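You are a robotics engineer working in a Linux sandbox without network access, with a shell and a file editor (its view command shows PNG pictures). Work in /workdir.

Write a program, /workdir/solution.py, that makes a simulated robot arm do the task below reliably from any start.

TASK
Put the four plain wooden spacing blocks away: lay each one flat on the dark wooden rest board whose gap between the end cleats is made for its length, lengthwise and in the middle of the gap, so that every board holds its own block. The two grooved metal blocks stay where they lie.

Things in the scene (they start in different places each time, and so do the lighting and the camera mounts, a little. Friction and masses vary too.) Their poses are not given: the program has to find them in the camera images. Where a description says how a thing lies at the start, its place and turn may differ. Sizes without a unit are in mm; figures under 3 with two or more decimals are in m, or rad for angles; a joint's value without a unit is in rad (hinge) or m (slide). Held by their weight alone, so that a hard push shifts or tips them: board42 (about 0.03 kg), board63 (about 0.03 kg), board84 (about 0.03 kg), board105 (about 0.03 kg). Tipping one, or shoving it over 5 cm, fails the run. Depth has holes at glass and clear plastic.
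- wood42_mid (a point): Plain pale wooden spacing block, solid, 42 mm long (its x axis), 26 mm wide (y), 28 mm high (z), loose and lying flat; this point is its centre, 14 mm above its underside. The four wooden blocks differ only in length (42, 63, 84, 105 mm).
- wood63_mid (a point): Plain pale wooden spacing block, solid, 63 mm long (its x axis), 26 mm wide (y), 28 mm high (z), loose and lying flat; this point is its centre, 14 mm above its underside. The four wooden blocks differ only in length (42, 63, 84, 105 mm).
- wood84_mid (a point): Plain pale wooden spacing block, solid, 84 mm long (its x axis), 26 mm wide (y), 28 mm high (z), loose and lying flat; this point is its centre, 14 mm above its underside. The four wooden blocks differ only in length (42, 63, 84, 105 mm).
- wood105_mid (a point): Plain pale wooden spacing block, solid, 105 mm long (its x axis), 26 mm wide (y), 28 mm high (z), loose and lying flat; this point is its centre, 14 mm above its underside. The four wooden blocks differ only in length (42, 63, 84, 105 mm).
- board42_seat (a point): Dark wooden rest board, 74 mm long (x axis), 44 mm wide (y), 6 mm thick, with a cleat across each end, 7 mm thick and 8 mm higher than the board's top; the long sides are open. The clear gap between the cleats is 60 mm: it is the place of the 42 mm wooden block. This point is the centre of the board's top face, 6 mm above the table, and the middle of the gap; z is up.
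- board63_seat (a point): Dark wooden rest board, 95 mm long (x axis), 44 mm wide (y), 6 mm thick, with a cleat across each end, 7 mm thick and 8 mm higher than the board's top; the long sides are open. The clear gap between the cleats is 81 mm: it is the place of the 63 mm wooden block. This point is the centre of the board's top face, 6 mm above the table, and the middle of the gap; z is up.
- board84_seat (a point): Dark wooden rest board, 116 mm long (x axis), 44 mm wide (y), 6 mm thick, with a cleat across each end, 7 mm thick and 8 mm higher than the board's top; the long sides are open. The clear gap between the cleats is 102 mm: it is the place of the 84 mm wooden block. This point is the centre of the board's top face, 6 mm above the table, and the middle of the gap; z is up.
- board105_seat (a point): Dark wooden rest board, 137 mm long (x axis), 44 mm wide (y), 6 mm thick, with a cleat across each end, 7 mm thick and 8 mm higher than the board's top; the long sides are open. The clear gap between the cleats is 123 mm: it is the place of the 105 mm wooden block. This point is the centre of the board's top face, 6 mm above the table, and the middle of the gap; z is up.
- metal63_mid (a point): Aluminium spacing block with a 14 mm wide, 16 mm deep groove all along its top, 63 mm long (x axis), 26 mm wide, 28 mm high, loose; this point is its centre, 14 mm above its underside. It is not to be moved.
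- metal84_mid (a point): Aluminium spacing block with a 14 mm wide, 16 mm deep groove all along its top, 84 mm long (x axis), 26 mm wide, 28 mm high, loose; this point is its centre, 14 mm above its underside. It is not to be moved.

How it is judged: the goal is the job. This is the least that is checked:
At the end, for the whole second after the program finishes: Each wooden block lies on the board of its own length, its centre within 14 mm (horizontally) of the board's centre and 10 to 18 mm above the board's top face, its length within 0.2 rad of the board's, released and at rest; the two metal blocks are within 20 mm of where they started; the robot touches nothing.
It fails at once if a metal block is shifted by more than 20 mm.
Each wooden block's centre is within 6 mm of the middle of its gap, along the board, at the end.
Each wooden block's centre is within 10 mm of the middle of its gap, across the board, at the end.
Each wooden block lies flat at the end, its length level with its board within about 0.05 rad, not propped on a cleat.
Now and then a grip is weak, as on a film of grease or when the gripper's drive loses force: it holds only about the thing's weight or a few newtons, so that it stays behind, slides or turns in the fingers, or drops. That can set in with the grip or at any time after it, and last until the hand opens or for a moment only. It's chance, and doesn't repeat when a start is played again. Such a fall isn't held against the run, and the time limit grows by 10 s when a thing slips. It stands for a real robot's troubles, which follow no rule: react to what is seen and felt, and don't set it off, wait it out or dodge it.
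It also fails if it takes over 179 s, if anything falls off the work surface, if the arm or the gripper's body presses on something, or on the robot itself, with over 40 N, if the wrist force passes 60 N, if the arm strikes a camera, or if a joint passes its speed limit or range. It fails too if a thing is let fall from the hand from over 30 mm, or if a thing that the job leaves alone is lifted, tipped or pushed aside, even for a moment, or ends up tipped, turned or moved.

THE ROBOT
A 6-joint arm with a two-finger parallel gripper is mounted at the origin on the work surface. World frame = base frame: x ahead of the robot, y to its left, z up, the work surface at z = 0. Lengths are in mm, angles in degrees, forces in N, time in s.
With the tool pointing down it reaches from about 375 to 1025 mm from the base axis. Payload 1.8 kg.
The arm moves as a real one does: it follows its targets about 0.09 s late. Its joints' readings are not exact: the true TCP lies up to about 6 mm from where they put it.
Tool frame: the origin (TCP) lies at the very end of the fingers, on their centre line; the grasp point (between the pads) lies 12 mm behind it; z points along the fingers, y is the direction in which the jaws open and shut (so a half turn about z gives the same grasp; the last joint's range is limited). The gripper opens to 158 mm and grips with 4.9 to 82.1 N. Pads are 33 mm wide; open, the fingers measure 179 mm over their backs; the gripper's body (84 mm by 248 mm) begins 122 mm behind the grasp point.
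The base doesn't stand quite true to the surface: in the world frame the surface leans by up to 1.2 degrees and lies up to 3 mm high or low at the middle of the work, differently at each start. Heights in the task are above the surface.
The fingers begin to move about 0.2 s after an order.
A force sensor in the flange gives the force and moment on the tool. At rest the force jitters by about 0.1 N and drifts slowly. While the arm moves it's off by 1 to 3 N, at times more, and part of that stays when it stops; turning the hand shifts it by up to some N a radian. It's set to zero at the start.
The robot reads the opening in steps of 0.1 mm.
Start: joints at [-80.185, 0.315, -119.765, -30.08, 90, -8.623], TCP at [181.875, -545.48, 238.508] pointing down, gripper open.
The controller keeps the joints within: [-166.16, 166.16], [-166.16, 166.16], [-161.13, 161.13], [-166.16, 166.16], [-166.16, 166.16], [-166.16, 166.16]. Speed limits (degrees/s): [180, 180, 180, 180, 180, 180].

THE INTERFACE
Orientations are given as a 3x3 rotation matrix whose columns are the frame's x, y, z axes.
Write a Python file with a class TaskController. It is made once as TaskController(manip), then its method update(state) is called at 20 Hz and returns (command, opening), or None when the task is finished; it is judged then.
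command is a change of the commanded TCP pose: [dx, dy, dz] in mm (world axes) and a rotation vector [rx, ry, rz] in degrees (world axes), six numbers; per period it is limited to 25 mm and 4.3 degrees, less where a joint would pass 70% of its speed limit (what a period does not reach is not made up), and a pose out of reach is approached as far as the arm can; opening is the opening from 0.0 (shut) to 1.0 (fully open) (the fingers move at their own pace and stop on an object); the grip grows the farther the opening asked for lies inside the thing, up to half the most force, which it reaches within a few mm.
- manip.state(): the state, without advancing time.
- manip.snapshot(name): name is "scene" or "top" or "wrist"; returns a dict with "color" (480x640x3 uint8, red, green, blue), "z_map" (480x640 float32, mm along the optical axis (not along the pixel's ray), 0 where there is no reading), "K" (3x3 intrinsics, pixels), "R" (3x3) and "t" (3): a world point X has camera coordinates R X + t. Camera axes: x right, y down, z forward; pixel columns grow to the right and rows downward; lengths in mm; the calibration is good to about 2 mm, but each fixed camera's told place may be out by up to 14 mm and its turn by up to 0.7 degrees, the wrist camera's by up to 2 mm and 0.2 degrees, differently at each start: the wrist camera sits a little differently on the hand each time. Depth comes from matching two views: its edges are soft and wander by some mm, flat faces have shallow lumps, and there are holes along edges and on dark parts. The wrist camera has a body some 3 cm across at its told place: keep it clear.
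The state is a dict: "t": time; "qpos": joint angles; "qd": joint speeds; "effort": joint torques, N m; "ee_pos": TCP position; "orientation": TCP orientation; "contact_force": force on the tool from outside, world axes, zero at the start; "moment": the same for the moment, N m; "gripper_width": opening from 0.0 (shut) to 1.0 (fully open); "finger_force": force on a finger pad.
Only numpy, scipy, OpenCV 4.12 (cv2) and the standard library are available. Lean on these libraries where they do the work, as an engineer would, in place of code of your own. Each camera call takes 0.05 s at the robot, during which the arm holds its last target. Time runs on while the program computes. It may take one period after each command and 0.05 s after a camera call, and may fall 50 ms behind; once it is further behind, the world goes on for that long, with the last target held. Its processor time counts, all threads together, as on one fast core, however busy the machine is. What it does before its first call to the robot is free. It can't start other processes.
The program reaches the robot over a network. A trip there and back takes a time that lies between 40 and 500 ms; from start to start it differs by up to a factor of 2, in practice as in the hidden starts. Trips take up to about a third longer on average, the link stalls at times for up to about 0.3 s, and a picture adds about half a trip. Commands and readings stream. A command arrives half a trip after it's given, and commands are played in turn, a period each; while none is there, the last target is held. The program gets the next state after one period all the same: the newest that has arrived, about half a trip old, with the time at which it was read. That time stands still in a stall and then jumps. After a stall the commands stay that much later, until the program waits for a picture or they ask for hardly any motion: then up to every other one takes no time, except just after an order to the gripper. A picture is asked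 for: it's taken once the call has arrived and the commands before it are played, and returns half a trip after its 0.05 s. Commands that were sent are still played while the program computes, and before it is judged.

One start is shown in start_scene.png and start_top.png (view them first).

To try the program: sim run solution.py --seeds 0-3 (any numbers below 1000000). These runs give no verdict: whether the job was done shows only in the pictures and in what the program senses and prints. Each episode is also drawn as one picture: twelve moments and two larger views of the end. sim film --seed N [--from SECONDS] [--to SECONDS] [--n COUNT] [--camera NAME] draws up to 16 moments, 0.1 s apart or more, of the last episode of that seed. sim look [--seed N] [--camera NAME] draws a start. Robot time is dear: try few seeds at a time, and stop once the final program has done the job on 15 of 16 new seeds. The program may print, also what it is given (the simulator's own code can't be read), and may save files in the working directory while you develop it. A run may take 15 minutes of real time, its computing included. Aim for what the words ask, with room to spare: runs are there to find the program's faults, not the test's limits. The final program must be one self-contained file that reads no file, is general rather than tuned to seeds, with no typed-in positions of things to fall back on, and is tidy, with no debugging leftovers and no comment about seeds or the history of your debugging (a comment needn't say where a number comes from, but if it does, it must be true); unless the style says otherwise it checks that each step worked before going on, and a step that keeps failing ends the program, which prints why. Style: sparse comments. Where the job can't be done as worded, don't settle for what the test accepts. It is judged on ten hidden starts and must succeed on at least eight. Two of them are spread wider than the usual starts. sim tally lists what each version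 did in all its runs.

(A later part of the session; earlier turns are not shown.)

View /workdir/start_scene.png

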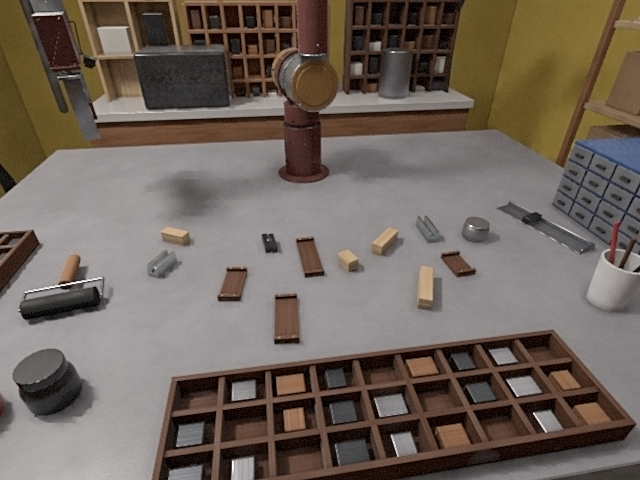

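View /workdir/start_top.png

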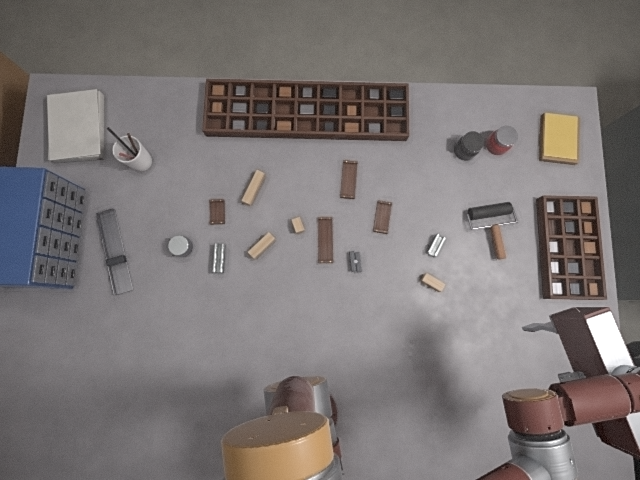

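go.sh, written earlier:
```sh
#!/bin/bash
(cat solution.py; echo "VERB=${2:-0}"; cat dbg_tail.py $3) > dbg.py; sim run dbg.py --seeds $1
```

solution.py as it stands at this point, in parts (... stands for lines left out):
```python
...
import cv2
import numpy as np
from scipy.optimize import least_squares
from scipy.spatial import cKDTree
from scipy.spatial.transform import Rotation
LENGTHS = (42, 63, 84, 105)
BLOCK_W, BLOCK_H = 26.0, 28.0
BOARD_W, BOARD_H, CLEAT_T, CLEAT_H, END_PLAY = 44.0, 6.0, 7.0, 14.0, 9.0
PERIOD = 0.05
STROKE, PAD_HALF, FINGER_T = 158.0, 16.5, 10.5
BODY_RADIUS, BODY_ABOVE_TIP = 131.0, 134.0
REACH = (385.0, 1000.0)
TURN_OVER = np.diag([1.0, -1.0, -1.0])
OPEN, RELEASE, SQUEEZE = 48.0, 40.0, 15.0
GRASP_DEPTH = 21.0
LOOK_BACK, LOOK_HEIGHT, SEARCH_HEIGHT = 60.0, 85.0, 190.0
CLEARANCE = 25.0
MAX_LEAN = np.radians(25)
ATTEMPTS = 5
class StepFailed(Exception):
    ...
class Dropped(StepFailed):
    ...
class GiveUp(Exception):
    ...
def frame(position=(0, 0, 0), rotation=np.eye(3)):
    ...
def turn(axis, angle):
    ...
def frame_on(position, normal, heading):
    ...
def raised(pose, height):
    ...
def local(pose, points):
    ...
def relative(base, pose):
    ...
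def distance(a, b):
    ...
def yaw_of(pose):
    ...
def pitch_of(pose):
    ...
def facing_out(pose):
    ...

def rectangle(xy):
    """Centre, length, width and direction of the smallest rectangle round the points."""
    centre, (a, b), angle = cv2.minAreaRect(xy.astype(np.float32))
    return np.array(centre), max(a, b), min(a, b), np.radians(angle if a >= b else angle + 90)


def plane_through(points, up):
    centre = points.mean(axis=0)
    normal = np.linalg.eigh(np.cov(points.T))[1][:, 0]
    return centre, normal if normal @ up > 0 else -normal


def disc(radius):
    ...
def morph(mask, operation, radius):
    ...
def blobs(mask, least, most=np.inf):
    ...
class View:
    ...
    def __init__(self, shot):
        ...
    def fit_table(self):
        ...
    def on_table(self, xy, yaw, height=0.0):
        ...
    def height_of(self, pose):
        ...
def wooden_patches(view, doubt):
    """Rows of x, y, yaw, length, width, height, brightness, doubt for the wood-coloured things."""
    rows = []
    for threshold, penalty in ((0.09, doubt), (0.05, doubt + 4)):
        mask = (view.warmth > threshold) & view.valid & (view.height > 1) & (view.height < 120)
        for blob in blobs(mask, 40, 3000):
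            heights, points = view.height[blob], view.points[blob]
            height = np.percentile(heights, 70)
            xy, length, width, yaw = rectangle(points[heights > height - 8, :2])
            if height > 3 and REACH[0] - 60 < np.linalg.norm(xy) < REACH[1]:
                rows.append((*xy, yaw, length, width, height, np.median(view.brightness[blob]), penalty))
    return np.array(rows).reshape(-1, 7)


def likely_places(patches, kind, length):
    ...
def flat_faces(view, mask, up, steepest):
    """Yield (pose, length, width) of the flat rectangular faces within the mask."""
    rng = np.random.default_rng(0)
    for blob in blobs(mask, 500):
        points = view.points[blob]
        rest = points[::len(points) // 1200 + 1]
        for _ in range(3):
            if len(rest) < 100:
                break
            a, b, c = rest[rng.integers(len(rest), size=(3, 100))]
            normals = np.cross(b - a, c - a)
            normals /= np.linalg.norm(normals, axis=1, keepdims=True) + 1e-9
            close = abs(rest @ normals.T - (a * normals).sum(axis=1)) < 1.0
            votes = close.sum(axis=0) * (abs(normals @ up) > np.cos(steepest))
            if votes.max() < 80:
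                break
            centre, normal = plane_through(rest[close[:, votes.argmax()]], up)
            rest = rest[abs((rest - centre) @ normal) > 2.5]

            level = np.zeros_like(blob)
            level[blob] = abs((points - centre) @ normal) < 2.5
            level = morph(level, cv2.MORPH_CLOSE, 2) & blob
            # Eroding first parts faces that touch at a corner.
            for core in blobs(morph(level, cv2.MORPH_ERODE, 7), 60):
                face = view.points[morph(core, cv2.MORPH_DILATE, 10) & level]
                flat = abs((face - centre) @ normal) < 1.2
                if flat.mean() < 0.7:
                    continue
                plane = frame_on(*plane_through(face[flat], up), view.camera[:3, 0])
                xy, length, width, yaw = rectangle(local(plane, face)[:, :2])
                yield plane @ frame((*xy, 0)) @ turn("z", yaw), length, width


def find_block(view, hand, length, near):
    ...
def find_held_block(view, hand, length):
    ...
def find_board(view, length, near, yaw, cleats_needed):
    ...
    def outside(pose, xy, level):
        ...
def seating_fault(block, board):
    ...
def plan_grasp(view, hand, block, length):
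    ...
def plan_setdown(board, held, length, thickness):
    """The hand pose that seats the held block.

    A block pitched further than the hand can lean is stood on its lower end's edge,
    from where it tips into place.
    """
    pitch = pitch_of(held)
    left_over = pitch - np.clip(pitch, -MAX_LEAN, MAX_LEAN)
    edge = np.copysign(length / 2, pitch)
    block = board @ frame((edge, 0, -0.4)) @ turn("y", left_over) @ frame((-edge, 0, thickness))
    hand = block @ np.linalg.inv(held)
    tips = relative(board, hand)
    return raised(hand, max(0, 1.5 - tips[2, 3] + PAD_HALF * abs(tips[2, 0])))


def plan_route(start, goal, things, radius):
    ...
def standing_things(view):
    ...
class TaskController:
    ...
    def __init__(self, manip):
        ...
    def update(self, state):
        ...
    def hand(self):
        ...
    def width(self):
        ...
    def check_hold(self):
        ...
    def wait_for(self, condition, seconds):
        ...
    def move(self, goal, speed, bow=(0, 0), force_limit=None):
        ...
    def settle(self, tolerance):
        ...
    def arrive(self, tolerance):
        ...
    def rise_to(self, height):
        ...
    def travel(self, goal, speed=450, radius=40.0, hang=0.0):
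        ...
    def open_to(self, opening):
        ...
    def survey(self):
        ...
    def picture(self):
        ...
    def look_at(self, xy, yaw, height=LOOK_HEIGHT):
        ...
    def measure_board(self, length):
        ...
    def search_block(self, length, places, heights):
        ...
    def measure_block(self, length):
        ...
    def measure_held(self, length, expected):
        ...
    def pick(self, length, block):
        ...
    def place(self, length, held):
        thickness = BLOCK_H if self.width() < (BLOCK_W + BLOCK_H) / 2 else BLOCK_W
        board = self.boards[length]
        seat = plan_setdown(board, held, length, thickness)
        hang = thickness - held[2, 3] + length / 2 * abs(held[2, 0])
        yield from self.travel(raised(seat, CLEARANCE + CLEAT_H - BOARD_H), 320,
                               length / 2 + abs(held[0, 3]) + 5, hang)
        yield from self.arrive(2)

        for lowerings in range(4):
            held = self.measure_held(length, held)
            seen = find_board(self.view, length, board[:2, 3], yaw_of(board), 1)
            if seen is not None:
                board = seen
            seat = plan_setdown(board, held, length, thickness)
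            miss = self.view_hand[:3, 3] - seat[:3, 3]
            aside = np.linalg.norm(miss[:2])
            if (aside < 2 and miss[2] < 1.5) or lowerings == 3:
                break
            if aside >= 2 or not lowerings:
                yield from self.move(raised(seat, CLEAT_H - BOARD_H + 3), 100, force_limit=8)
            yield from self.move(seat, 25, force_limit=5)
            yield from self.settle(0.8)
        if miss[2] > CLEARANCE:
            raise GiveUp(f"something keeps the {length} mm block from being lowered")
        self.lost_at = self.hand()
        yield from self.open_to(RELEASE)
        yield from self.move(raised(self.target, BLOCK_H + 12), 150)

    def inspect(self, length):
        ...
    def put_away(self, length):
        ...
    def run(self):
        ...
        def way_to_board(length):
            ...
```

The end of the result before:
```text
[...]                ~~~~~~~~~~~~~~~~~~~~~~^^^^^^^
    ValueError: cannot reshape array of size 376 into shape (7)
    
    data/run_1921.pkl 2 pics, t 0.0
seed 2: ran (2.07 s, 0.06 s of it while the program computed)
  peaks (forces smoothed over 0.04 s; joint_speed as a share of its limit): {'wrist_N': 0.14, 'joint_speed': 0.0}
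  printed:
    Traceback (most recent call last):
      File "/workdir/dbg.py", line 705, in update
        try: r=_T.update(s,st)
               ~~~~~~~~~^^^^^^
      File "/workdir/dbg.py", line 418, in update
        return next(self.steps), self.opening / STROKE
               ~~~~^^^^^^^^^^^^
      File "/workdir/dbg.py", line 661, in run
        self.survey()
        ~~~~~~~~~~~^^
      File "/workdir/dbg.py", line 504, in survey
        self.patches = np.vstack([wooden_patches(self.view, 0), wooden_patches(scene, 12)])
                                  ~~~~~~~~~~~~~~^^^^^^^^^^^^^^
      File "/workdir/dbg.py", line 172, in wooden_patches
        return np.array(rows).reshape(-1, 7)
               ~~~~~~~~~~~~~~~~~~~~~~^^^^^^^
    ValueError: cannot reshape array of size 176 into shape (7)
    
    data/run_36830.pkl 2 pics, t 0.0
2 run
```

```bash
cd /workdir; sed -i 's/reshape(-1, 7)/reshape(-1, 8)/' solution.py; ./go.sh 1-2 1
```

```text
seed 1: ran (65.57 s, 0.97 s of it while the program computed)
  peaks (forces smoothed over 0.04 s; joint_speed as a share of its limit): {'wrist_N': 2.79, 'joint_speed': 0.57}
  printed:
       2 t5.1 find_board ([383.6, -360.5, 5.5], 9.6, 1.0) 61ms [ 1.08  6.98 -0.23] 0.0
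       2 t5.1 find_block None 0ms [ 1.08  6.98 -0.23] 0.0
       3 t7.6 find_block ([606.1, 98.3, 22.0], 11.1, 1.6) 8ms [ 0.8   6.9  -0.54] 0.0
       4 t10.9 find_held_block ([0.7, 0.2, 21.4], 0.0, 0.0) 8ms [2.08 6.97 0.22] 41.0
       5 t14.4 find_held_block ([0.5, -0.5, 21.4], 0.0, 0.2) 8ms [ 1.74  6.94 -0.74] 41.0
       5 t14.4 find_board ([382.7, -359.9, 5.3], 9.4, 1.0) 28ms [ 1.74  6.94 -0.74] 41.0
       6 t16.2 find_held_block ([-0.5, 0.8, 21.4], 0.0, 0.2) 11ms [0.88 6.76 2.58] 41.0
       6 t16.2 find_board ([382.8, -360.6, 5.3], 9.5, 1.0) 20ms [0.88 6.76 2.58] 41.0
       7 t18.4 find_board ([383.7, -360.4, 5.5], 9.5, 1.0) 29ms [ 1.77  6.27 -0.44] 0.0
       7 t18.4 find_block ([384.3, -359.0, 33.3], 9.2, 1.2) 8ms [ 1.77  6.27 -0.44] 0.0
       SEAT ([0.4, 1.6, 27.8], -0.2, 0.2) None
       8 t20.5 find_board ([454.4, 16.8, 3.9], 5.5, 1.4) 34ms [ 1.8   6.13 -0.34] 0.0
       8 t20.5 find_block ([414.1, -107.6, 26.2], 76.7, 0.1) 12ms [ 1.8   6.13 -0.34] 0.0
       9 t22.9 find_block ([416.8, -108.3, 27.1], 76.0, 0.0) 12ms [-3.17  9.76  0.14] 0.0
       10 t26.3 find_held_block ([-0.6, 1.1, 21.1], 0.0, 0.0) 14ms [-3.13  9.13 -0.81] 41.0
       11 t28.7 find_held_block ([-1.1, 0.8, 21.1], 0.0, 0.0) 12ms [ 1.72  5.9  -0.97] 41.0
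       11 t28.7 find_board ([454.4, 16.7, 4.1], 5.6, 1.4) 40ms [ 1.72  5.9  -0.97] 41.0
       12 t30.4 find_held_block ([-0.7, 0.6, 21.1], 0.0, 0.1) 16ms [1.22 6.65 2.83] 41.0
       12 t30.4 find_board ([454.2, 16.5, 4.2], 5.5, 1.4) 20ms [1.22 6.65 2.83] 41.0
       13 t32.8 find_board ([454.4, 16.7, 4.0], 5.4, 1.4) 51ms [ 1.12  6.51 -0.09] 0.0
       13 t32.8 find_block ([456.6, 17.0, 31.8], 5.4, 1.4) 8ms [ 1.12  6.51 -0.09] 0.0
       SEAT ([1.5, 0.3, 27.9], 0.0, -0.0) None
       14 t35.0 find_board ([601.7, 206.5, -0.3], -10.1, 1.6) 26ms [ 2.03  4.6  -0.23] 0.0
       14 t35.0 find_block None 4ms [ 2.03  4.6  -0.23] 0.0
       15 t37.5 find_block ([549.0, -293.8, 23.4], -35.3, 1.2) 20ms [ 2.47  3.53 -0.13] 0.0
       16 t41.0 find_held_block ([0.5, 0.7, 21.5], 0.0, 0.1) 12ms [ 2.28  2.96 -0.52] 41.0
       17 t44.3 find_held_block ([-0.3, 1.0, 21.5], 0.0, 0.1) 12ms [ 1.86  4.58 -0.59] 41.0
       17 t44.3 find_board ([602.1, 207.0, 0.1], -10.8, 1.6) 49ms [ 1.86  4.58 -0.59] 41.0
       18 t46.0 find_held_block ([-0.1, 0.5, 21.5], 0.0, 0.1) 12ms [1.33 4.68 2.54] 41.0
       18 t46.0 find_board ([602.3, 206.5, 0.2], -10.0, 1.6) 20ms [1.33 4.68 2.54] 41.0
       19 t48.3 find_board ([602.0, 206.9, -0.2], -10.6, 1.6) 54ms [ 2.26  5.02 -0.33] 0.0
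       19 t48.3 find_block ([603.5, 207.3, 27.7], -10.4, 1.5) 8ms [ 2.26  5.02 -0.33] 0.0
       SEAT ([0.5, 0.6, 27.9], 0.2, -0.1) None
       20 t50.0 find_board ([563.9, 401.0, -0.2], -5.7, 1.7) 32ms [ 2.21  4.75 -0.04] 0.0
       20 t50.0 find_block None 0ms [ 2.21  4.75 -0.04] 0.0
       21 t52.6 find_block ([671.4, -189.3, 20.2], -85.5, 0.7) 24ms [-0.88 -0.17  0.19] 0.0
       22 t55.8 find_held_block ([-0.4, 0.6, 21.7], 0.0, 0.0) 12ms [-0.65 -0.72  0.01] 41.0
       23 t59.8 find_held_block ([-0.9, 1.5, 21.7], 0.0, 0.1) 12ms [ 2.07  5.07 -0.6 ] 41.0
       23 t59.8 find_board ([563.8, 401.7, 0.4], -6.0, 1.7) 36ms [ 2.07  5.07 -0.6 ] 41.0
       24 t61.8 find_held_block ([-0.7, 0.8, 21.8], 0.0, 0.0) 12ms [1.72 5.18 0.49] 41.0
       24 t61.8 find_board ([564.1, 400.9, 0.4], -5.6, 1.8) 36ms [1.72 5.18 0.49] 41.0
       25 t64.1 find_board ([563.8, 400.8, -0.0], -5.8, 1.7) 48ms [ 2.08  5.12 -0.41] 0.0
       25 t64.1 find_block ([564.3, 401.9, 27.6], -6.0, 1.6) 8ms [ 2.08  5.12 -0.41] 0.0
       SEAT ([-0.4, 1.1, 27.6], -0.3, -0.1) None
    Done: all four blocks were seen seated on their boards.
    data/run_1921.pkl 26 pics, t 63.75
seed 2: ran (68.38 s, 0.97 s of it while the program computed)
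  peaks (forces smoothed over 0.04 s; joint_speed as a share of its limit): {'wrist_N': 5.52, 'joint_speed': 0.41}
  printed:
       2 t5.2 find_board ([571.0, -396.6, -4.0], -1.5, -0.0) 54ms [0.01 1.82 0.31] 0.0
       2 t5.2 find_block None 27ms [0.01 1.82 0.31] 0.0
       3 t7.2 find_block ([406.8, -386.7, 18.4], -25.4, 0.4) 8ms [ 0.31  1.36 -0.06] 0.0
    The 63 mm block is not seated yet: it slipped from the fingers.
       5 t12.6 find_block ([406.2, -386.5, 18.4], -25.5, 0.3) 8ms [ 0.52  1.24 -0.01] 0.0
       6 t16.2 find_held_block ([0.1, -1.0, 21.0], 0.0, 0.0) 14ms [-0.09  1.09 -0.29] 41.0
       7 t18.0 find_held_block ([0.1, -1.5, 20.9], 0.0, 0.1) 12ms [-0.68  1.87 -0.36] 41.0
       7 t18.0 find_board ([570.7, -396.4, -4.1], -1.8, 0.0) 28ms [-0.68  1.87 -0.36] 41.0
       8 t19.8 find_held_block ([0.3, -1.1, 21.0], 0.0, 0.1) 11ms [-0.48  2.03  0.73] 41.1
       8 t19.8 find_board ([570.6, -396.7, -4.2], -1.6, 0.0) 46ms [-0.48  2.03  0.73] 41.1
       9 t22.2 find_board ([571.0, -396.7, -3.9], -1.9, -0.0) 26ms [ 0.06  1.63 -0.  ] 0.0
       9 t22.2 find_block ([571.4, -395.9, 24.0], -1.7, -0.2) 22ms [ 0.06  1.63 -0.  ] 0.0
       SEAT ([0.4, 1.5, 27.9], 0.3, -0.2) None
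       10 t24.0 find_board ([660.4, -227.0, -1.5], -2.7, 0.2) 22ms [-0.84  1.7   0.25] 0.0
       10 t24.0 find_block None 16ms [-0.84  1.7   0.25] 0.0
       11 t25.6 find_block ([554.6, -191.4, 21.3], 8.0, -0.1) 12ms [-0.66  2.02  0.22] 0.0
       12 t29.0 find_held_block ([-0.2, -0.8, 21.0], 0.0, 0.1) 12ms [-0.45  1.55 -0.28] 41.0
       13 t30.4 find_held_block ([-1.4, -0.7, 21.0], 0.0, 0.0) 12ms [-0.73  2.05 -0.15] 41.0
       13 t30.4 find_board ([660.2, -226.9, -1.5], -2.6, 0.2) 24ms [-0.73  2.05 -0.15] 41.0
       14 t33.2 find_held_block ([-0.4, -1.3, 21.0], 0.0, 0.2) 12ms [-0.54  1.73  0.8 ] 41.0
       14 t33.2 find_board ([660.2, -227.3, -1.6], -2.2, 0.2) 32ms [-0.54  1.73  0.8 ] 41.0
       15 t35.6 find_board ([660.6, -227.2, -1.4], -2.8, 0.2) 53ms [-0.23  2.1  -0.39] 0.0
       15 t35.6 find_block ([661.8, -226.9, 26.4], -2.3, 0.1) 22ms [-0.23  2.1  -0.39] 0.0
       SEAT ([1.1, 1.0, 27.9], 0.4, -0.1) None
       16 t37.2 find_board ([697.3, -102.7, 0.3], -0.5, 0.2) 43ms [-0.53  2.02 -0.02] 0.0
       16 t37.2 find_block None 7ms [-0.53  2.02 -0.02] 0.0
       17 t39.5 find_block ([531.7, 18.4, 24.7], 76.6, -1.1) 11ms [-2.25  2.   -0.2 ] 0.0
       18 t43.0 find_held_block ([-0.2, -0.9, 20.8], 0.0, 0.0) 11ms [-2.56  1.92 -0.38] 14.9
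       19 t45.7 find_held_block ([-0.1, -1.0, 20.7], 0.0, 0.0) 12ms [-0.47  2.08 -0.4 ] 14.9
       19 t45.7 find_board ([697.0, -102.4, 0.3], -0.8, 0.2) 52ms [-0.47  2.08 -0.4 ] 14.9
       20 t47.5 find_held_block ([-0.7, -0.6, 20.7], 0.0, 0.0) 12ms [-0.54  1.79 -0.12] 14.9
       20 t47.5 find_board ([697.0, -102.6, 0.2], -0.6, 0.2) 28ms [-0.54  1.79 -0.12] 14.9
       21 t49.8 find_board ([697.0, -102.8, 0.3], -0.2, 0.2) 50ms [-0.14  2.47  0.04] 0.0
       21 t49.8 find_block ([696.6, -102.4, 28.1], -0.9, 0.3) 16ms [-0.14  2.47  0.04] 0.0
       SEAT ([-0.5, 0.8, 27.8], -0.7, 0.0) None
       22 t53.0 find_board ([371.4, 445.9, 7.5], -6.6, 0.4) 34ms [-0.59  1.6   0.09] 0.0
       22 t53.0 find_block None 4ms [-0.59  1.6   0.09] 0.0
       23 t55.2 find_block ([666.6, 145.4, 25.5], -7.1, 0.4) 8ms [-0.4   1.99 -0.03] 0.0
       24 t59.1 find_held_block ([-0.0, -1.6, 20.9], 0.0, 0.0) 16ms [-0.01  2.27 -0.39] 16.6
       25 t62.1 find_held_block ([-0.2, -0.9, 20.9], 0.0, 0.0) 12ms [-0.23  1.8  -0.53] 16.6
       25 t62.1 find_board ([371.4, 445.9, 7.8], -6.3, 0.4) 44ms [-0.23  1.8  -0.53] 16.6
       26 t64.5 find_held_block ([-0.2, -1.3, 20.9], 0.0, 0.1) 16ms [-0.31  2.02  0.08] 16.6
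       26 t64.5 find_board ([371.7, 446.3, 7.9], -7.0, 0.5) 28ms [-0.31  2.02  0.08] 16.6
       27 t66.8 find_board ([371.4, 445.9, 7.5], -7.0, 0.4) 56ms [-0.46  2.24 -0.08] 0.0
       27 t66.8 find_block ([371.6, 445.4, 35.2], -5.5, 0.5) 12ms [-0.46  2.24 -0.08] 0.0
       SEAT ([0.1, -0.1, 27.7], 1.4, 0.1) None
    Done: all four blocks were seen seated on their boards.
    data/run_36830.pkl 28 pics, t 66.5
seed 1 drawn, picture: /workdir/pics/film_11_1.png
seed 2 drawn, picture: /workdir/pics/film_11_2.png
2 run
```

View /workdir/pics/film_11_2.png

```bash
cd /workdir; cat > grip.py <<'E'
import pickle,sys,numpy as np
np.set_printoptions(precision=1, suppress=True)
log,shots=pickle.load(open(sys.argv[1],'rb'));last=None
for st,T,op in log:
    k=(round(st['finger_force']/2),op,round(st['gripper_width']*158/2))
    if k!=last and op==15: print(round(st['t'],2),st['ee_pos'],op,round(st['gripper_width']*158,1),round(st['finger_force'],1))
    last=k
E
python3 grip.py data/run_36830.pkl
```

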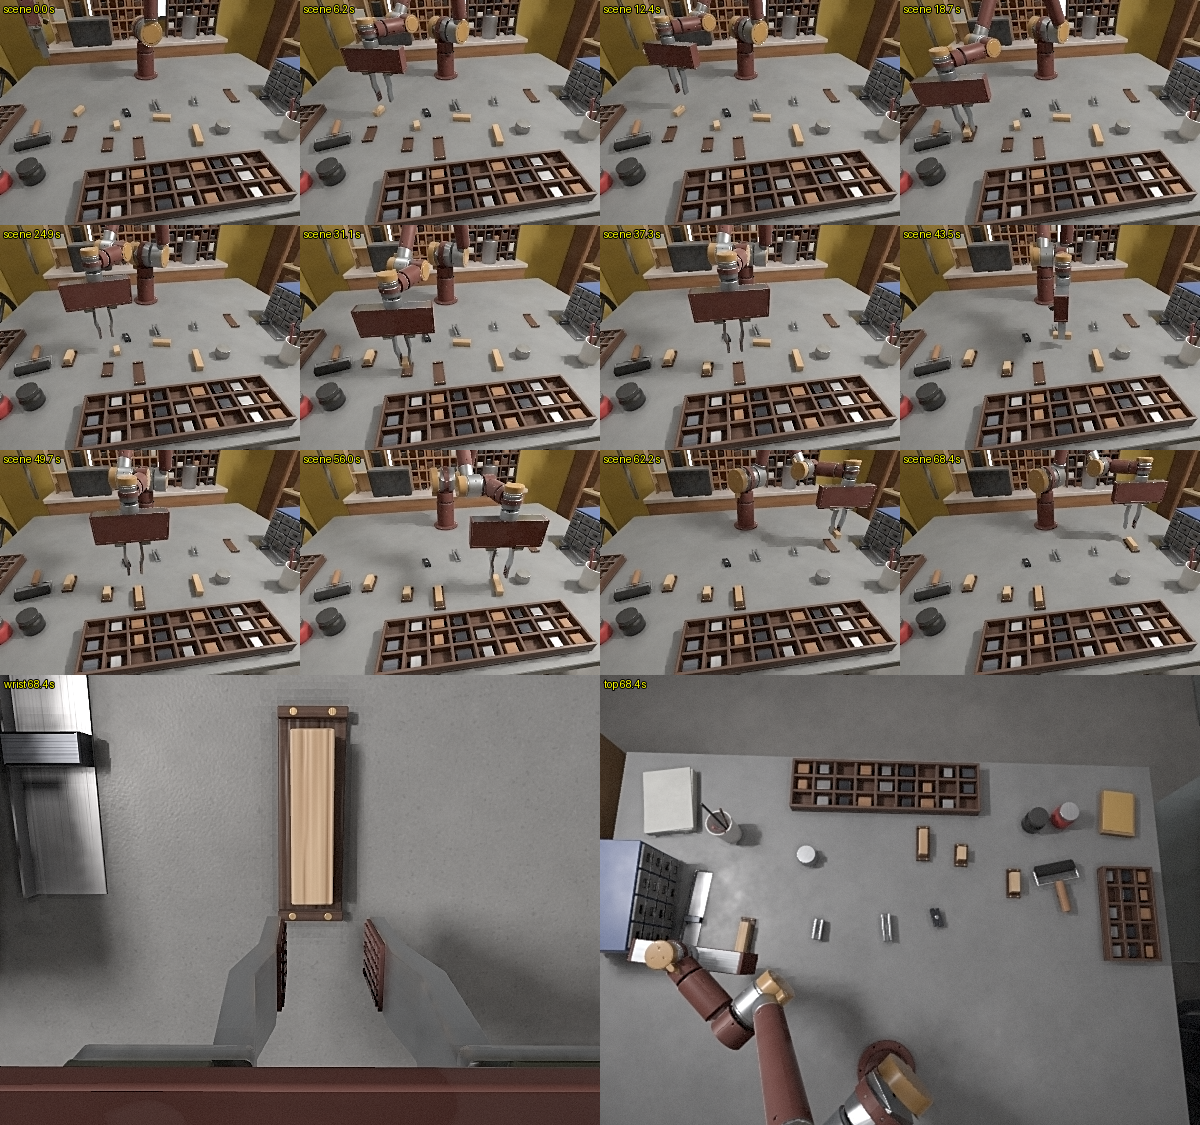

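```text
9.27 [ 406.9 -386.3   -1.4] 15.0 48.0 0.0
9.76 [ 406.9 -386.2   -2.5] 15.0 37.9 0.0
9.8 [ 406.8 -386.    -2.6] 15.0 27.2 0.0
9.84 [ 406.8 -386.    -2.6] 15.0 25.9 41.0
10.02 [ 406.8 -386.    -2.6] 15.0 25.9 30.8
10.06 [ 406.8 -386.    -2.6] 15.0 26.0 7.3
10.1 [ 406.8 -386.    -2.6] 15.0 26.0 2.5
14.73 [ 406.4 -386.1   -1.1] 15.0 48.0 0.0
15.19 [ 406.5 -386.1   -2.4] 15.0 45.9 0.0
15.24 [ 406.3 -385.9   -2.5] 15.0 35.9 0.0
15.29 [ 406.2 -385.8   -2.6] 15.0 25.9 41.2
27.58 [ 554.8 -191.4    1.5] 15.0 48.0 0.0
28.03 [ 554.9 -190.8    0.5] 15.0 44.5 0.0
28.07 [ 554.7 -190.7    0.4] 15.0 35.9 0.0
28.12 [ 554.5 -190.6    0.3] 15.0 25.9 41.1
28.18 [ 554.5 -190.5    0.3] 15.0 25.9 41.0
41.54 [531.4  18.7   3.7] 15.0 48.0 0.0
41.99 [531.8  18.8   3.7] 15.0 45.9 0.0
42.04 [531.9  18.8   3.8] 15.0 35.9 0.0
42.09 [531.9  18.8   3.8] 15.0 25.9 40.8
42.27 [531.9  18.8   3.7] 15.0 25.9 24.8
42.34 [531.9  18.8   3.7] 15.0 26.0 15.4
42.44 [531.7  19.2   3.9] 15.0 26.0 15.0
57.47 [666.6 144.9   5.1] 15.0 48.0 0.0
57.99 [666.7 145.6   4.7] 15.0 37.9 0.0
58.02 [666.7 145.8   4.8] 15.0 29.4 0.0
58.14 [666.7 145.9   4.8] 15.0 25.9 41.0
58.24 [666.7 146.    4.8] 15.0 26.0 20.6
58.28 [666.7 146.    4.8] 15.0 26.0 17.2
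58.33 [666.7 146.    4.8] 15.0 26.0 16.7
```

```bash
cd /workdir; ./go.sh 3-8 0; cat > tall.py <<'E'
import pickle,glob,numpy as np
from solution import *
np.set_printoptions(precision=0, suppress=True, linewidth=200)
I=[]
for f in sorted(glob.glob('data/run*')):
    log,sh=pickle.load(open(f,'rb'));v=View(sh[1][1]);T=standing_things(v)
    tall=T[(T[:,2]>60)&(T[:,0]>100)]
    best=(1e9,)
    for st,_,_ in log[60::3]:
        h=frame(st['ee_pos'],st['orientation']@TURN_OVER);q=local(h,tall)
        d=np.linalg.norm(np.maximum(0,np.c_[abs(q[:,0])-42,abs(q[:,1])-124,134-q[:,2]]),axis=1)
        if d.min()<best[0]:best=(d.min().round(),tall[d.argmin()],st['ee_pos'])
    Q=np.array([l[0]['qpos'] for l in log])
    print(f,best,Q.min(0),Q.max(0))
    im=np.zeros((110,190),'u1');k=(T[:,0]>=0)&(T[:,0]<1090)&(abs(T[:,1])<940);t=T[k]
    im[109-(t[:,0]/10).astype(int),95-(t[:,1]/10).astype(int)]=np.clip(t[:,2]+15,0,255)
    I.append(cv2.resize(cv2.applyColorMap(im,cv2.COLORMAP_TURBO),None,fx=4,fy=4,interpolation=0))
cv2.imwrite('m.png',np.vstack([np.hstack(I[:2]),np.hstack(I[2:4])]))
E
python3 tall.py
```

View /workdir/m.png

```text
seed 3: ran (68.03 s, 0.92 s of it while the program computed)
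  peaks (forces smoothed over 0.04 s; joint_speed as a share of its limit): {'wrist_N': 3.3, 'joint_speed': 0.57}
  printed:
       SEAT ([-0.0, -0.1, 27.9], 0.3, -0.1) None
       SEAT ([-0.7, 0.2, 27.8], 0.1, 0.1) None
       SEAT ([-1.7, 0.2, 27.9], -0.7, 0.0) None
       SEAT ([-0.6, 1.1, 27.8], -0.9, -0.0) None
    Done: all four blocks were seen seated on their boards.
    data/run_23147.pkl 26 pics, t 66.1583
seed 4: ran (64.13 s, 0.99 s of it while the program computed)
  peaks (forces smoothed over 0.04 s; joint_speed as a share of its limit): {'wrist_N': 7.27, 'joint_speed': 0.36}
  printed:
       SEAT ([-0.6, -0.8, 28.0], -0.1, 0.0) None
       SEAT ([0.1, -0.1, 27.9], -0.5, 0.2) None
       SEAT ([-0.3, 0.4, 27.8], 0.4, 0.3) None
       SEAT ([-1.0, 0.5, 27.9], 0.1, -0.0) None
    Done: all four blocks were seen seated on their boards.
    data/run_13839.pkl 26 pics, t 62.3833
seed 5: ran (64.27 s, 0.92 s of it while the program computed)
  peaks (forces smoothed over 0.04 s; joint_speed as a share of its limit): {'wrist_N': 7.8, 'joint_speed': 0.38}
  printed:
       SEAT ([0.5, -0.6, 28.1], 1.4, 0.0) None
       SEAT ([-1.6, -0.0, 28.0], 0.1, 0.0) None
       SEAT ([-0.6, -0.3, 27.9], 0.3, 0.1) None
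       SEAT ([-0.0, 0.9, 28.0], 1.1, 0.1) None
    Done: all four blocks were seen seated on their boards.
    data/run_19143.pkl 26 pics, t 62.475
seed 6: ran (66.02 s, 0.99 s of it while the program computed)
  peaks (forces smoothed over 0.04 s; joint_speed as a share of its limit): {'wrist_N': 5.29, 'joint_speed': 0.4}
  printed:
       SEAT ([-0.2, -0.2, 27.9], 0.5, -0.0) None
       SEAT ([-0.6, 0.7, 27.8], -0.9, -0.0) None
       SEAT ([2.1, 0.7, 27.8], -0.4, -0.0) None
       SEAT ([-0.8, 0.5, 27.9], 0.3, -0.1) None
    Done: all four blocks were seen seated on their boards.
    data/run_44174.pkl 26 pics, t 64.2
seed 7: ran (58.56 s, 1.11 s of it while the program computed)
  peaks (forces smoothed over 0.04 s; joint_speed as a share of its limit): {'wrist_N': 6.85, 'joint_speed': 0.57}
  printed:
       SEAT ([-1.3, 0.9, 27.9], 0.1, 0.1) None
       SEAT ([-1.5, 1.3, 28.0], 0.2, 0.0) None
       SEAT ([-1.1, 0.9, 27.9], 0.8, -0.0) None
       SEAT ([-0.1, 0.2, 28.1], 1.0, -0.0) None
    Done: all four blocks were seen seated on their boards.
    data/run_24925.pkl 26 pics, t 56.8167
seed 8: ran (66.23 s, 1.06 s of it while the program computed)
  peaks (forces smoothed over 0.04 s; joint_speed as a share of its limit): {'wrist_N': 6.87, 'joint_speed': 0.4}
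  printed:
    The 84 mm block is not seated yet: it slipped from the fingers.
       SEAT ([-0.1, 0.5, 27.8], -0.3, 0.1) None
       SEAT ([0.2, 0.8, 27.9], 0.1, 0.0) None
       SEAT ([0.1, 1.8, 27.9], -4.3, 0.2) None
       SEAT ([1.4, 0.8, 27.8], -0.5, 0.1) None
    Done: all four blocks were seen seated on their boards.
    data/run_55382.pkl 29 pics, t 64.45
seed 3 drawn, picture: /workdir/pics/film_17_3.png
seed 4 drawn, picture: /workdir/pics/film_17_4.png
seed 5 drawn, picture: /workdir/pics/film_17_5.png
seed 6 drawn, picture: /workdir/pics/film_17_6.png
seed 7 drawn, picture: /workdir/pics/film_17_7.png
seed 8 drawn, picture: /workdir/pics/film_17_8.png
6 run
data/run_13839.pkl (np.float64(167.0), array([700., 480.,  85.]), array([640., 199.,   2.])) [ -80.   -5. -154.  -75.   89.  -75.] [  38.   35. -114.  -30.   91.   29.]
data/run_19143.pkl (np.float64(32.0), array([690., 510., 124.]), array([600., 382.,   7.])) [ -80.    0. -150.  -79.   90.  -69.] [  32.   37. -107.  -30.   91.   63.]
data/run_1921.pkl (np.float64(63.0), array([680., 540., 123.]), array([565., 401.,   6.])) [ -80.   -5. -153.  -78.   89. -108.] [  32.   37. -107.  -30.   91.   66.]
data/run_23147.pkl (np.float64(143.0), array([710., 470.,  88.]), array([673., 221.,  15.])) [ -80.   -3. -154.  -76.   90.  -56.] [  14.   36. -104.  -30.   91.   57.]
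data/run_24925.pkl (np.float64(115.0), array([680., 510., 140.]), array([551., 323.,  54.])) [ -80.   -2. -152.  -77.   90.  -56.] [  38.   33. -119.  -30.   92.   75.]
data/run_36830.pkl (np.float64(96.0), array([350., 670., 179.]), array([372., 447.,  42.])) [ -80.    0. -138.  -72.   90.  -89.] [  45.   36. -110.  -30.   91.   52.]
data/run_44174.pkl (np.float64(86.0), array([690., 520., 122.]), array([563., 368.,  13.])) [ -80.  -14. -149.  -70.   89.  -85.] [  28.   38. -107.  -30.   91.   49.]
data/run_55382.pkl (np.float64(79.0), array([690., 510., 129.]), array([544., 410.,   7.])) [ -80.   -3. -154.  -79.   90.  -89.] [  33.   35. -113.  -30.   91.   82.]
```

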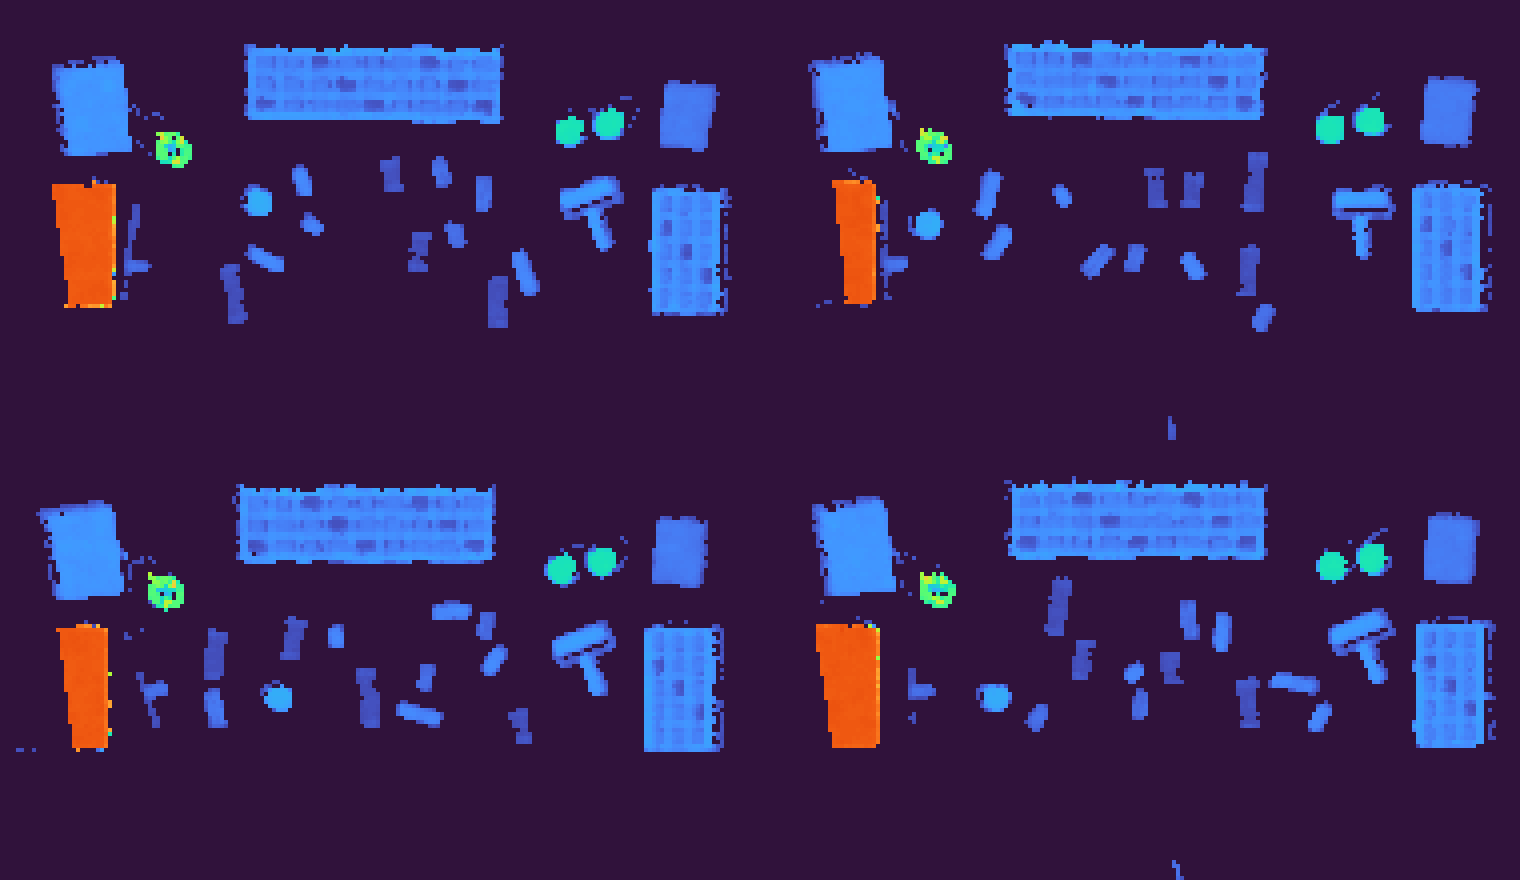

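```bash
cd /workdir; python3 grip.py data/run_55382.pkl | head -20; cat > v5.py <<'E'
import pickle,glob,numpy as np
from solution import *
np.set_printoptions(precision=1, suppress=True, linewidth=200)
for f in sorted(glob.glob('data/run*')):
    log,sh=pickle.load(open(f,'rb'));F=np.array([l[0]['contact_force'] for l in log]);d=np.linalg.norm(F[3:]-F[:-3],axis=1)
    i=d.argmax();print(f,log[i][0]['t'],F[i+3]-F[i],log[i+3][0]['ee_pos'],log[i+3][2],round(log[i][0]['gripper_width']*158))
log,sh=pickle.load(open('data/run_55382.pkl','rb'))
I=[cv2.resize(s[1]['color'][...,::-1],None,fx=.5,fy=.5,interpolation=cv2.INTER_AREA) for s in sh[1:]]
I+=[I[0]*0]*2
cv2.imwrite('m.png',np.vstack([np.hstack(I[i:i+6]) for i in range(0,30,6)]))
E
python3 v5.py
```

View /workdir/m.png

```text
7.6 [ 469.3 -327.9    5.7] 15.0 48.0 0.0
8.01 [ 469.7 -328.3    4.7] 15.0 45.9 0.0
8.05 [ 469.6 -328.2    4.6] 15.0 37.9 0.0
8.11 [ 469.6 -328.1    4.6] 15.0 25.9 41.1
8.31 [ 469.6 -328.2    4.6] 15.0 26.0 17.4
8.37 [ 469.6 -328.2    4.6] 15.0 26.0 5.7
12.67 [ 468.6 -328.1    5.6] 15.0 48.0 0.0
13.06 [ 468.7 -328.2    4.9] 15.0 45.9 0.0
13.11 [ 468.6 -328.1    4.8] 15.0 35.9 0.0
13.16 [ 468.6 -328.     4.7] 15.0 25.9 41.1
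13.47 [ 468.3 -327.8    4.8] 15.0 25.9 41.0
13.52 [ 467.2 -327.2    6.3] 15.0 25.9 41.0
13.56 [ 467.1 -326.8    9.7] 15.0 25.9 41.0
14.06 [ 467.1 -326.7   42.8] 15.0 25.9 41.0
14.16 [ 467.9 -327.5   43.5] 15.0 25.9 41.0
15.63 [ 368.3 -411.8   45.7] 15.0 25.9 41.0
15.68 [ 368.3 -411.9   45.7] 15.0 25.9 41.0
15.77 [ 368.  -411.7   45.2] 15.0 25.9 41.0
15.83 [ 368.2 -411.9   44.9] 15.0 25.9 41.0
15.92 [ 369.1 -413.3   43. ] 15.0 25.9 41.0
data/run_13839.pkl 56.525 [  1.6 -14.9  -1.3] [382.8 108.3  72.1] 15.0 26
data/run_19143.pkl 18.2167 [ 1.1 -0.1 -8.8] [ 417.7 -260.6    2.1] 40.0 26
data/run_1921.pkl 45.5917 [-4.1 -1.1  8. ] [602.2 206.1   6.7] 40.0 26
data/run_23147.pkl 58.8833 [ 4.2  3.1 -0.1] [ 579.5 -306.4   66.3] 15.0 26
data/run_24925.pkl 1.4917 [-7.4 -4.2  8.5] [ 295.6 -521.7  145.7] 48.0 48
data/run_36830.pkl 16.9917 [-11.7   0.6  -0.4] [ 507.  -391.7   34.9] 15.0 26
data/run_44174.pkl 20.3833 [ -2.2 -12.6   1.4] [ 443.2 -225.9   85.9] 40.0 40
data/run_55382.pkl 50.325 [-4.7  8.4  0.2] [544.7 240.1  80. ] 40.0 40
```

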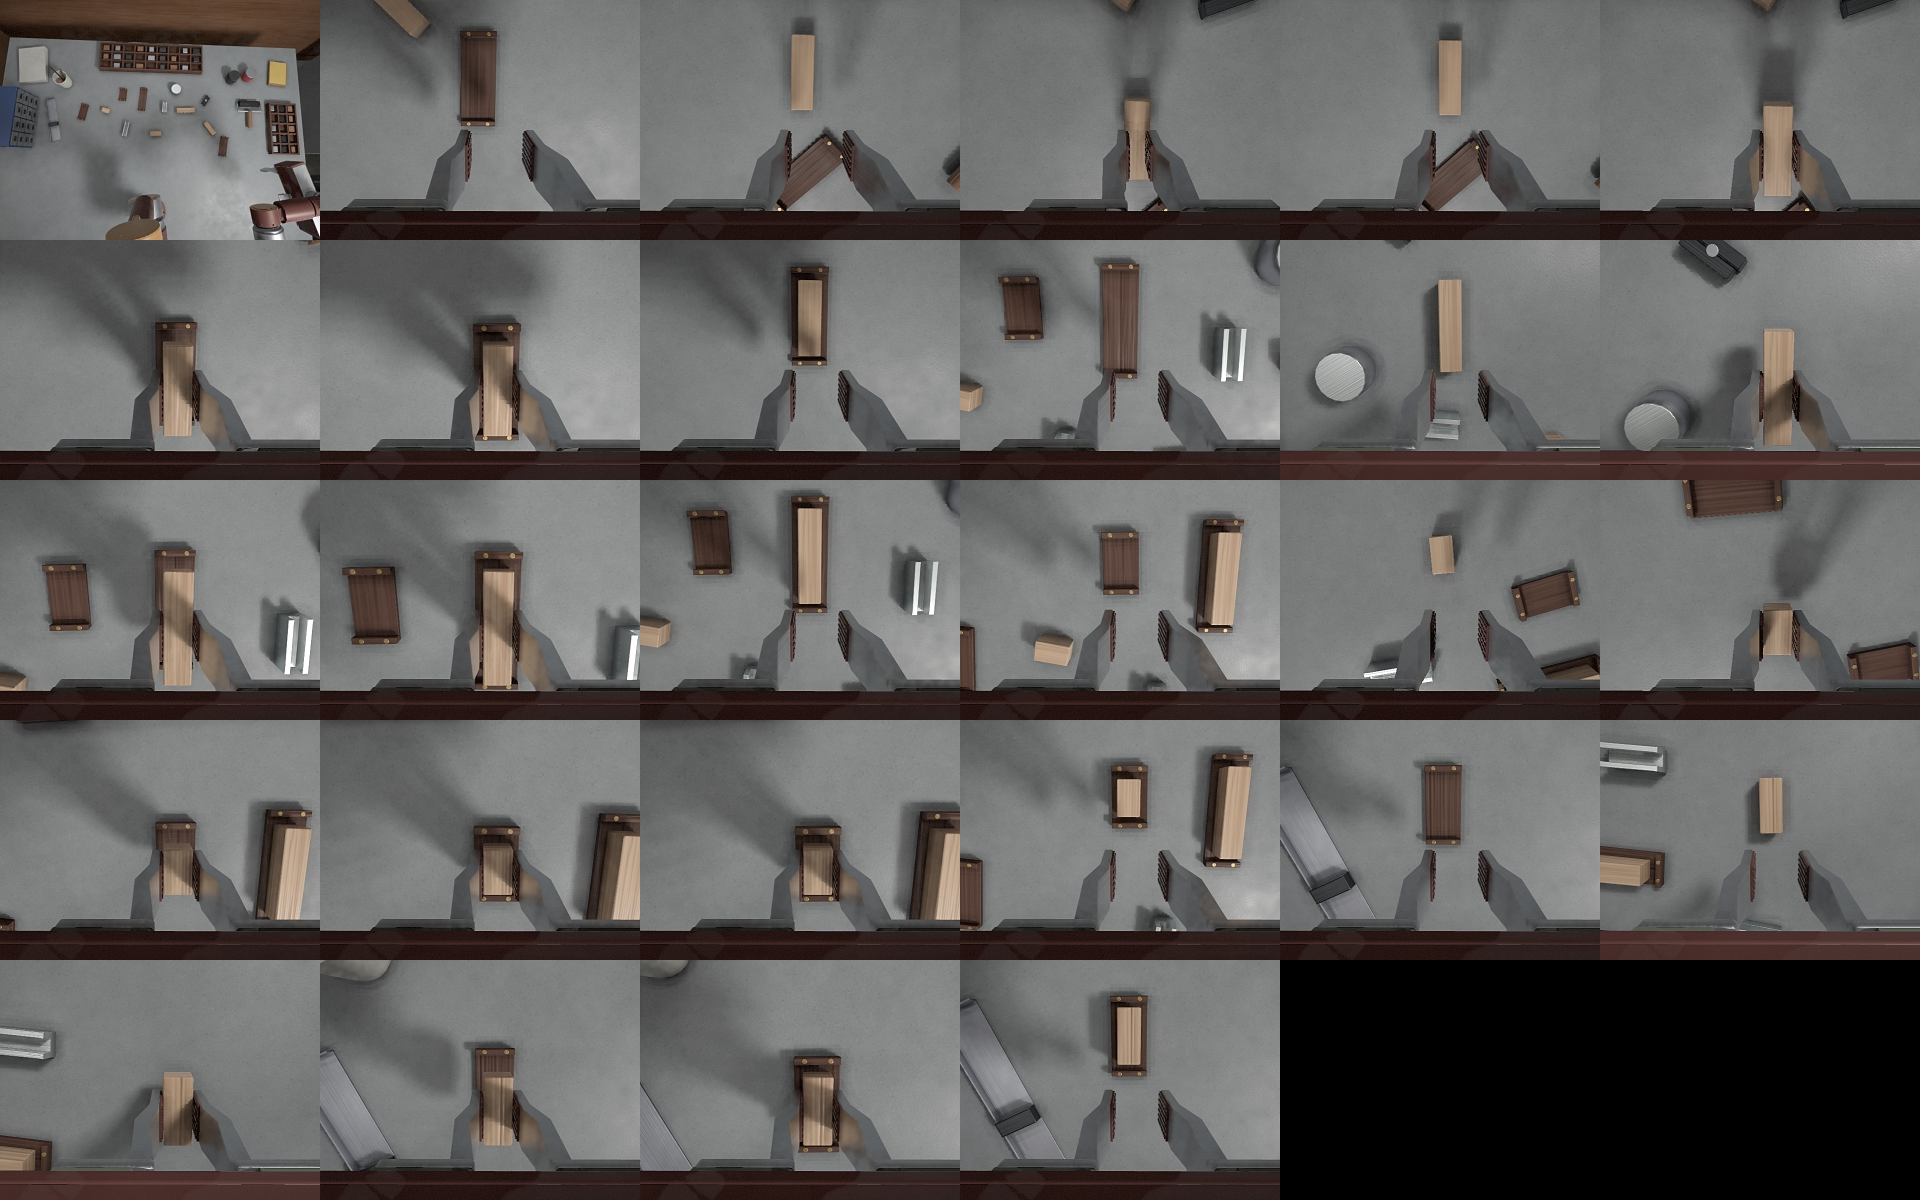

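```bash
cd /workdir; cp solution.py old.py; python3 - <<'E'
s=open('solution.py').read()
s=s.replace('''def plane_through(''','''def fit_outline(xy):
    """Centre, length, width and direction of the rectangle that best follows an outline."""
    def errors(p):
        c, s = np.cos(p[4]), np.sin(p[4])
        return (abs((xy - p[:2]) @ [[c, -s], [s, c]]) - p[2:4] / 2).max(axis=1)

    p = least_squares(errors, np.hstack(rectangle(xy)), loss="soft_l1", x_scale="jac", ftol=1e-4).x
    return p[:2], p[2], p[3], p[4]


def plane_through(''')
s=s.replace('''                face = view.points[morph(core, cv2.MORPH_DILATE, 10) & level]
''','''                region = morph(core, cv2.MORPH_DILATE, 10) & level
                face = view.points[region]
''')
s=s.replace('''                xy, length, width, yaw = rectangle(local(plane, face)[:, :2])
''','''                rim = view.points[region & ~morph(region, cv2.MORPH_ERODE, 1)]
                xy, length, width, yaw = fit_outline(local(plane, rim)[:, :2])
''')
s=s.replace("(edge, 0, -0.4)","(edge, 0, 0)").replace("speed=450","speed=380").replace("BOARD_H), 320,","BOARD_H), 280,")
open('solution.py','w').write(s)
E
cat > off2.py <<'E'
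import pickle,glob,numpy as np,old,solution as S
from solution import *
np.set_printoptions(precision=2, suppress=True, linewidth=200)
log,_=pickle.load(open('data/run_36830.pkl','rb'))
for st,T,o in log:
    if 16.8<st['t']<17.45: print(st['t'],st['ee_pos'],st['contact_force'])
log,_=pickle.load(open('data/run_13839.pkl','rb'))
for st,T,o in log:
    if 56.4<st['t']<57: print(st['t'],st['ee_pos'],st['contact_force'])
D=[];HD=[];Y=[];W=[]
ff=S.flat_faces;rec=[]
def spy(*a):
    for r in ff(*a): rec.append(r[1:]);yield r
S.flat_faces=spy
for f in sorted(glob.glob('data/run*')):
    log,sh=pickle.load(open(f,'rb'))
    for n,c,st in sh[2:]:
        v=View(c);h=frame(st['ee_pos'],st['orientation']@TURN_OVER);w=st['gripper_width']*158
        for L in LENGTHS:
            rec.clear()
            if w>35:
                a=(h@frame((60,6,0)));b=find_block(v,h,L,a[:2,3]);o=old.find_block(v,h,L,a[:2,3])
                if o is not None and np.linalg.norm(o[:2,3]-a[:2,3])<35:
                    if b is None: print('LOST',f,L,rec);continue
                    r=min(rec,key=lambda r:abs(r[0]-L));D.append((r[0]-L,r[1]))
                    q=local(b,v.points.reshape(-1,3));k=(abs(q)<(L/2-2,10,2)).all(1);W.append(np.percentile(v.warmth.ravel()[k],1))
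                    if v.height_of(b)>31:Y.append(np.degrees([np.arcsin(relative(h,x)[1,0]) for x in(o,b)]))
            elif w>22:
                b=find_held_block(v,h,L)
                if b is not None:HD.append((rec[-1][0]-L,rec[-1][1],*b[:3,3]))
for n,A in(('dims',D),('held',HD),('yaw',Y),('warm',W)):
    A=np.array(A);print(n,len(A),A.mean(0),A.std(0),A.min(0),A.max(0))
E
python3 off2.py
```

```text
16.9667 [ 492.59 -391.5    37.33] [ 1.74  0.81 -1.16]
16.9917 [ 498.7  -391.57   37.52] [ 5.31  0.36 -1.41]
17.0583 [ 504.27 -391.63   38.09] [1.8  2.12 0.95]
17.1083 [ 503.06 -392.03   36.72] [-5.27  2.05  0.43]
17.15 [ 506.98 -391.72   34.87] [-6.42  1.   -1.78]
17.2167 [ 523.09 -390.94   34.63] [-0.41  3.49 -1.31]
17.2667 [ 535.34 -392.63   35.82] [1.34 2.49 0.48]
17.3167 [ 545.36 -394.52   36.26] [0.71 1.66 0.98]
17.3667 [ 553.74 -394.84   35.88] [ 0.66  2.52 -0.26]
17.4167 [ 560.66 -394.43   35.36] [ 0.8   2.38 -0.52]
56.525 [383.69  98.27  72.22] [ 3.35  7.94 -2.03]
56.575 [383.73 100.36  72.59] [ 4.61 -0.84 -1.61]
56.625 [383.64 101.39  72.46] [ 5.39 -5.17 -1.96]
56.675 [382.81 108.35  72.1 ] [ 4.96 -6.95 -3.36]
56.725 [381.56 122.53  72.17] [ 5.35 -0.68 -2.07]
56.775 [380.64 135.81  72.34] [ 5.18 -1.93 -2.1 ]
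56.8333 [379.19 152.97  72.48] [ 5.5  -1.03 -2.28]
56.8583 [378.49 160.2   72.53] [ 4.98 -0.86 -1.77]
56.925 [376.72 178.84  72.56] [ 4.54 -0.87 -2.43]
56.9833 [375.16 194.89  72.63] [ 4.42 -0.78 -2.42]
dims 66 [-2.21 24.06] [0.45 0.96] [-3.15 23.31] [-0.41 31.41]
held 105 [-1.36 24.82 -0.32  0.12 20.64] [1.41 1.1  1.37 3.33 3.39] [ -7.    20.66  -7.91 -12.12  14.55] [ 5.49 32.89  2.09 13.17 35.  ]
yaw 32 [-0.07 -0.03] [0.87 0.56] [-3.83 -1.05] [1.56 1.14]
warm 66 0.14761545 0.013130287 0.11451168 0.17252927
```

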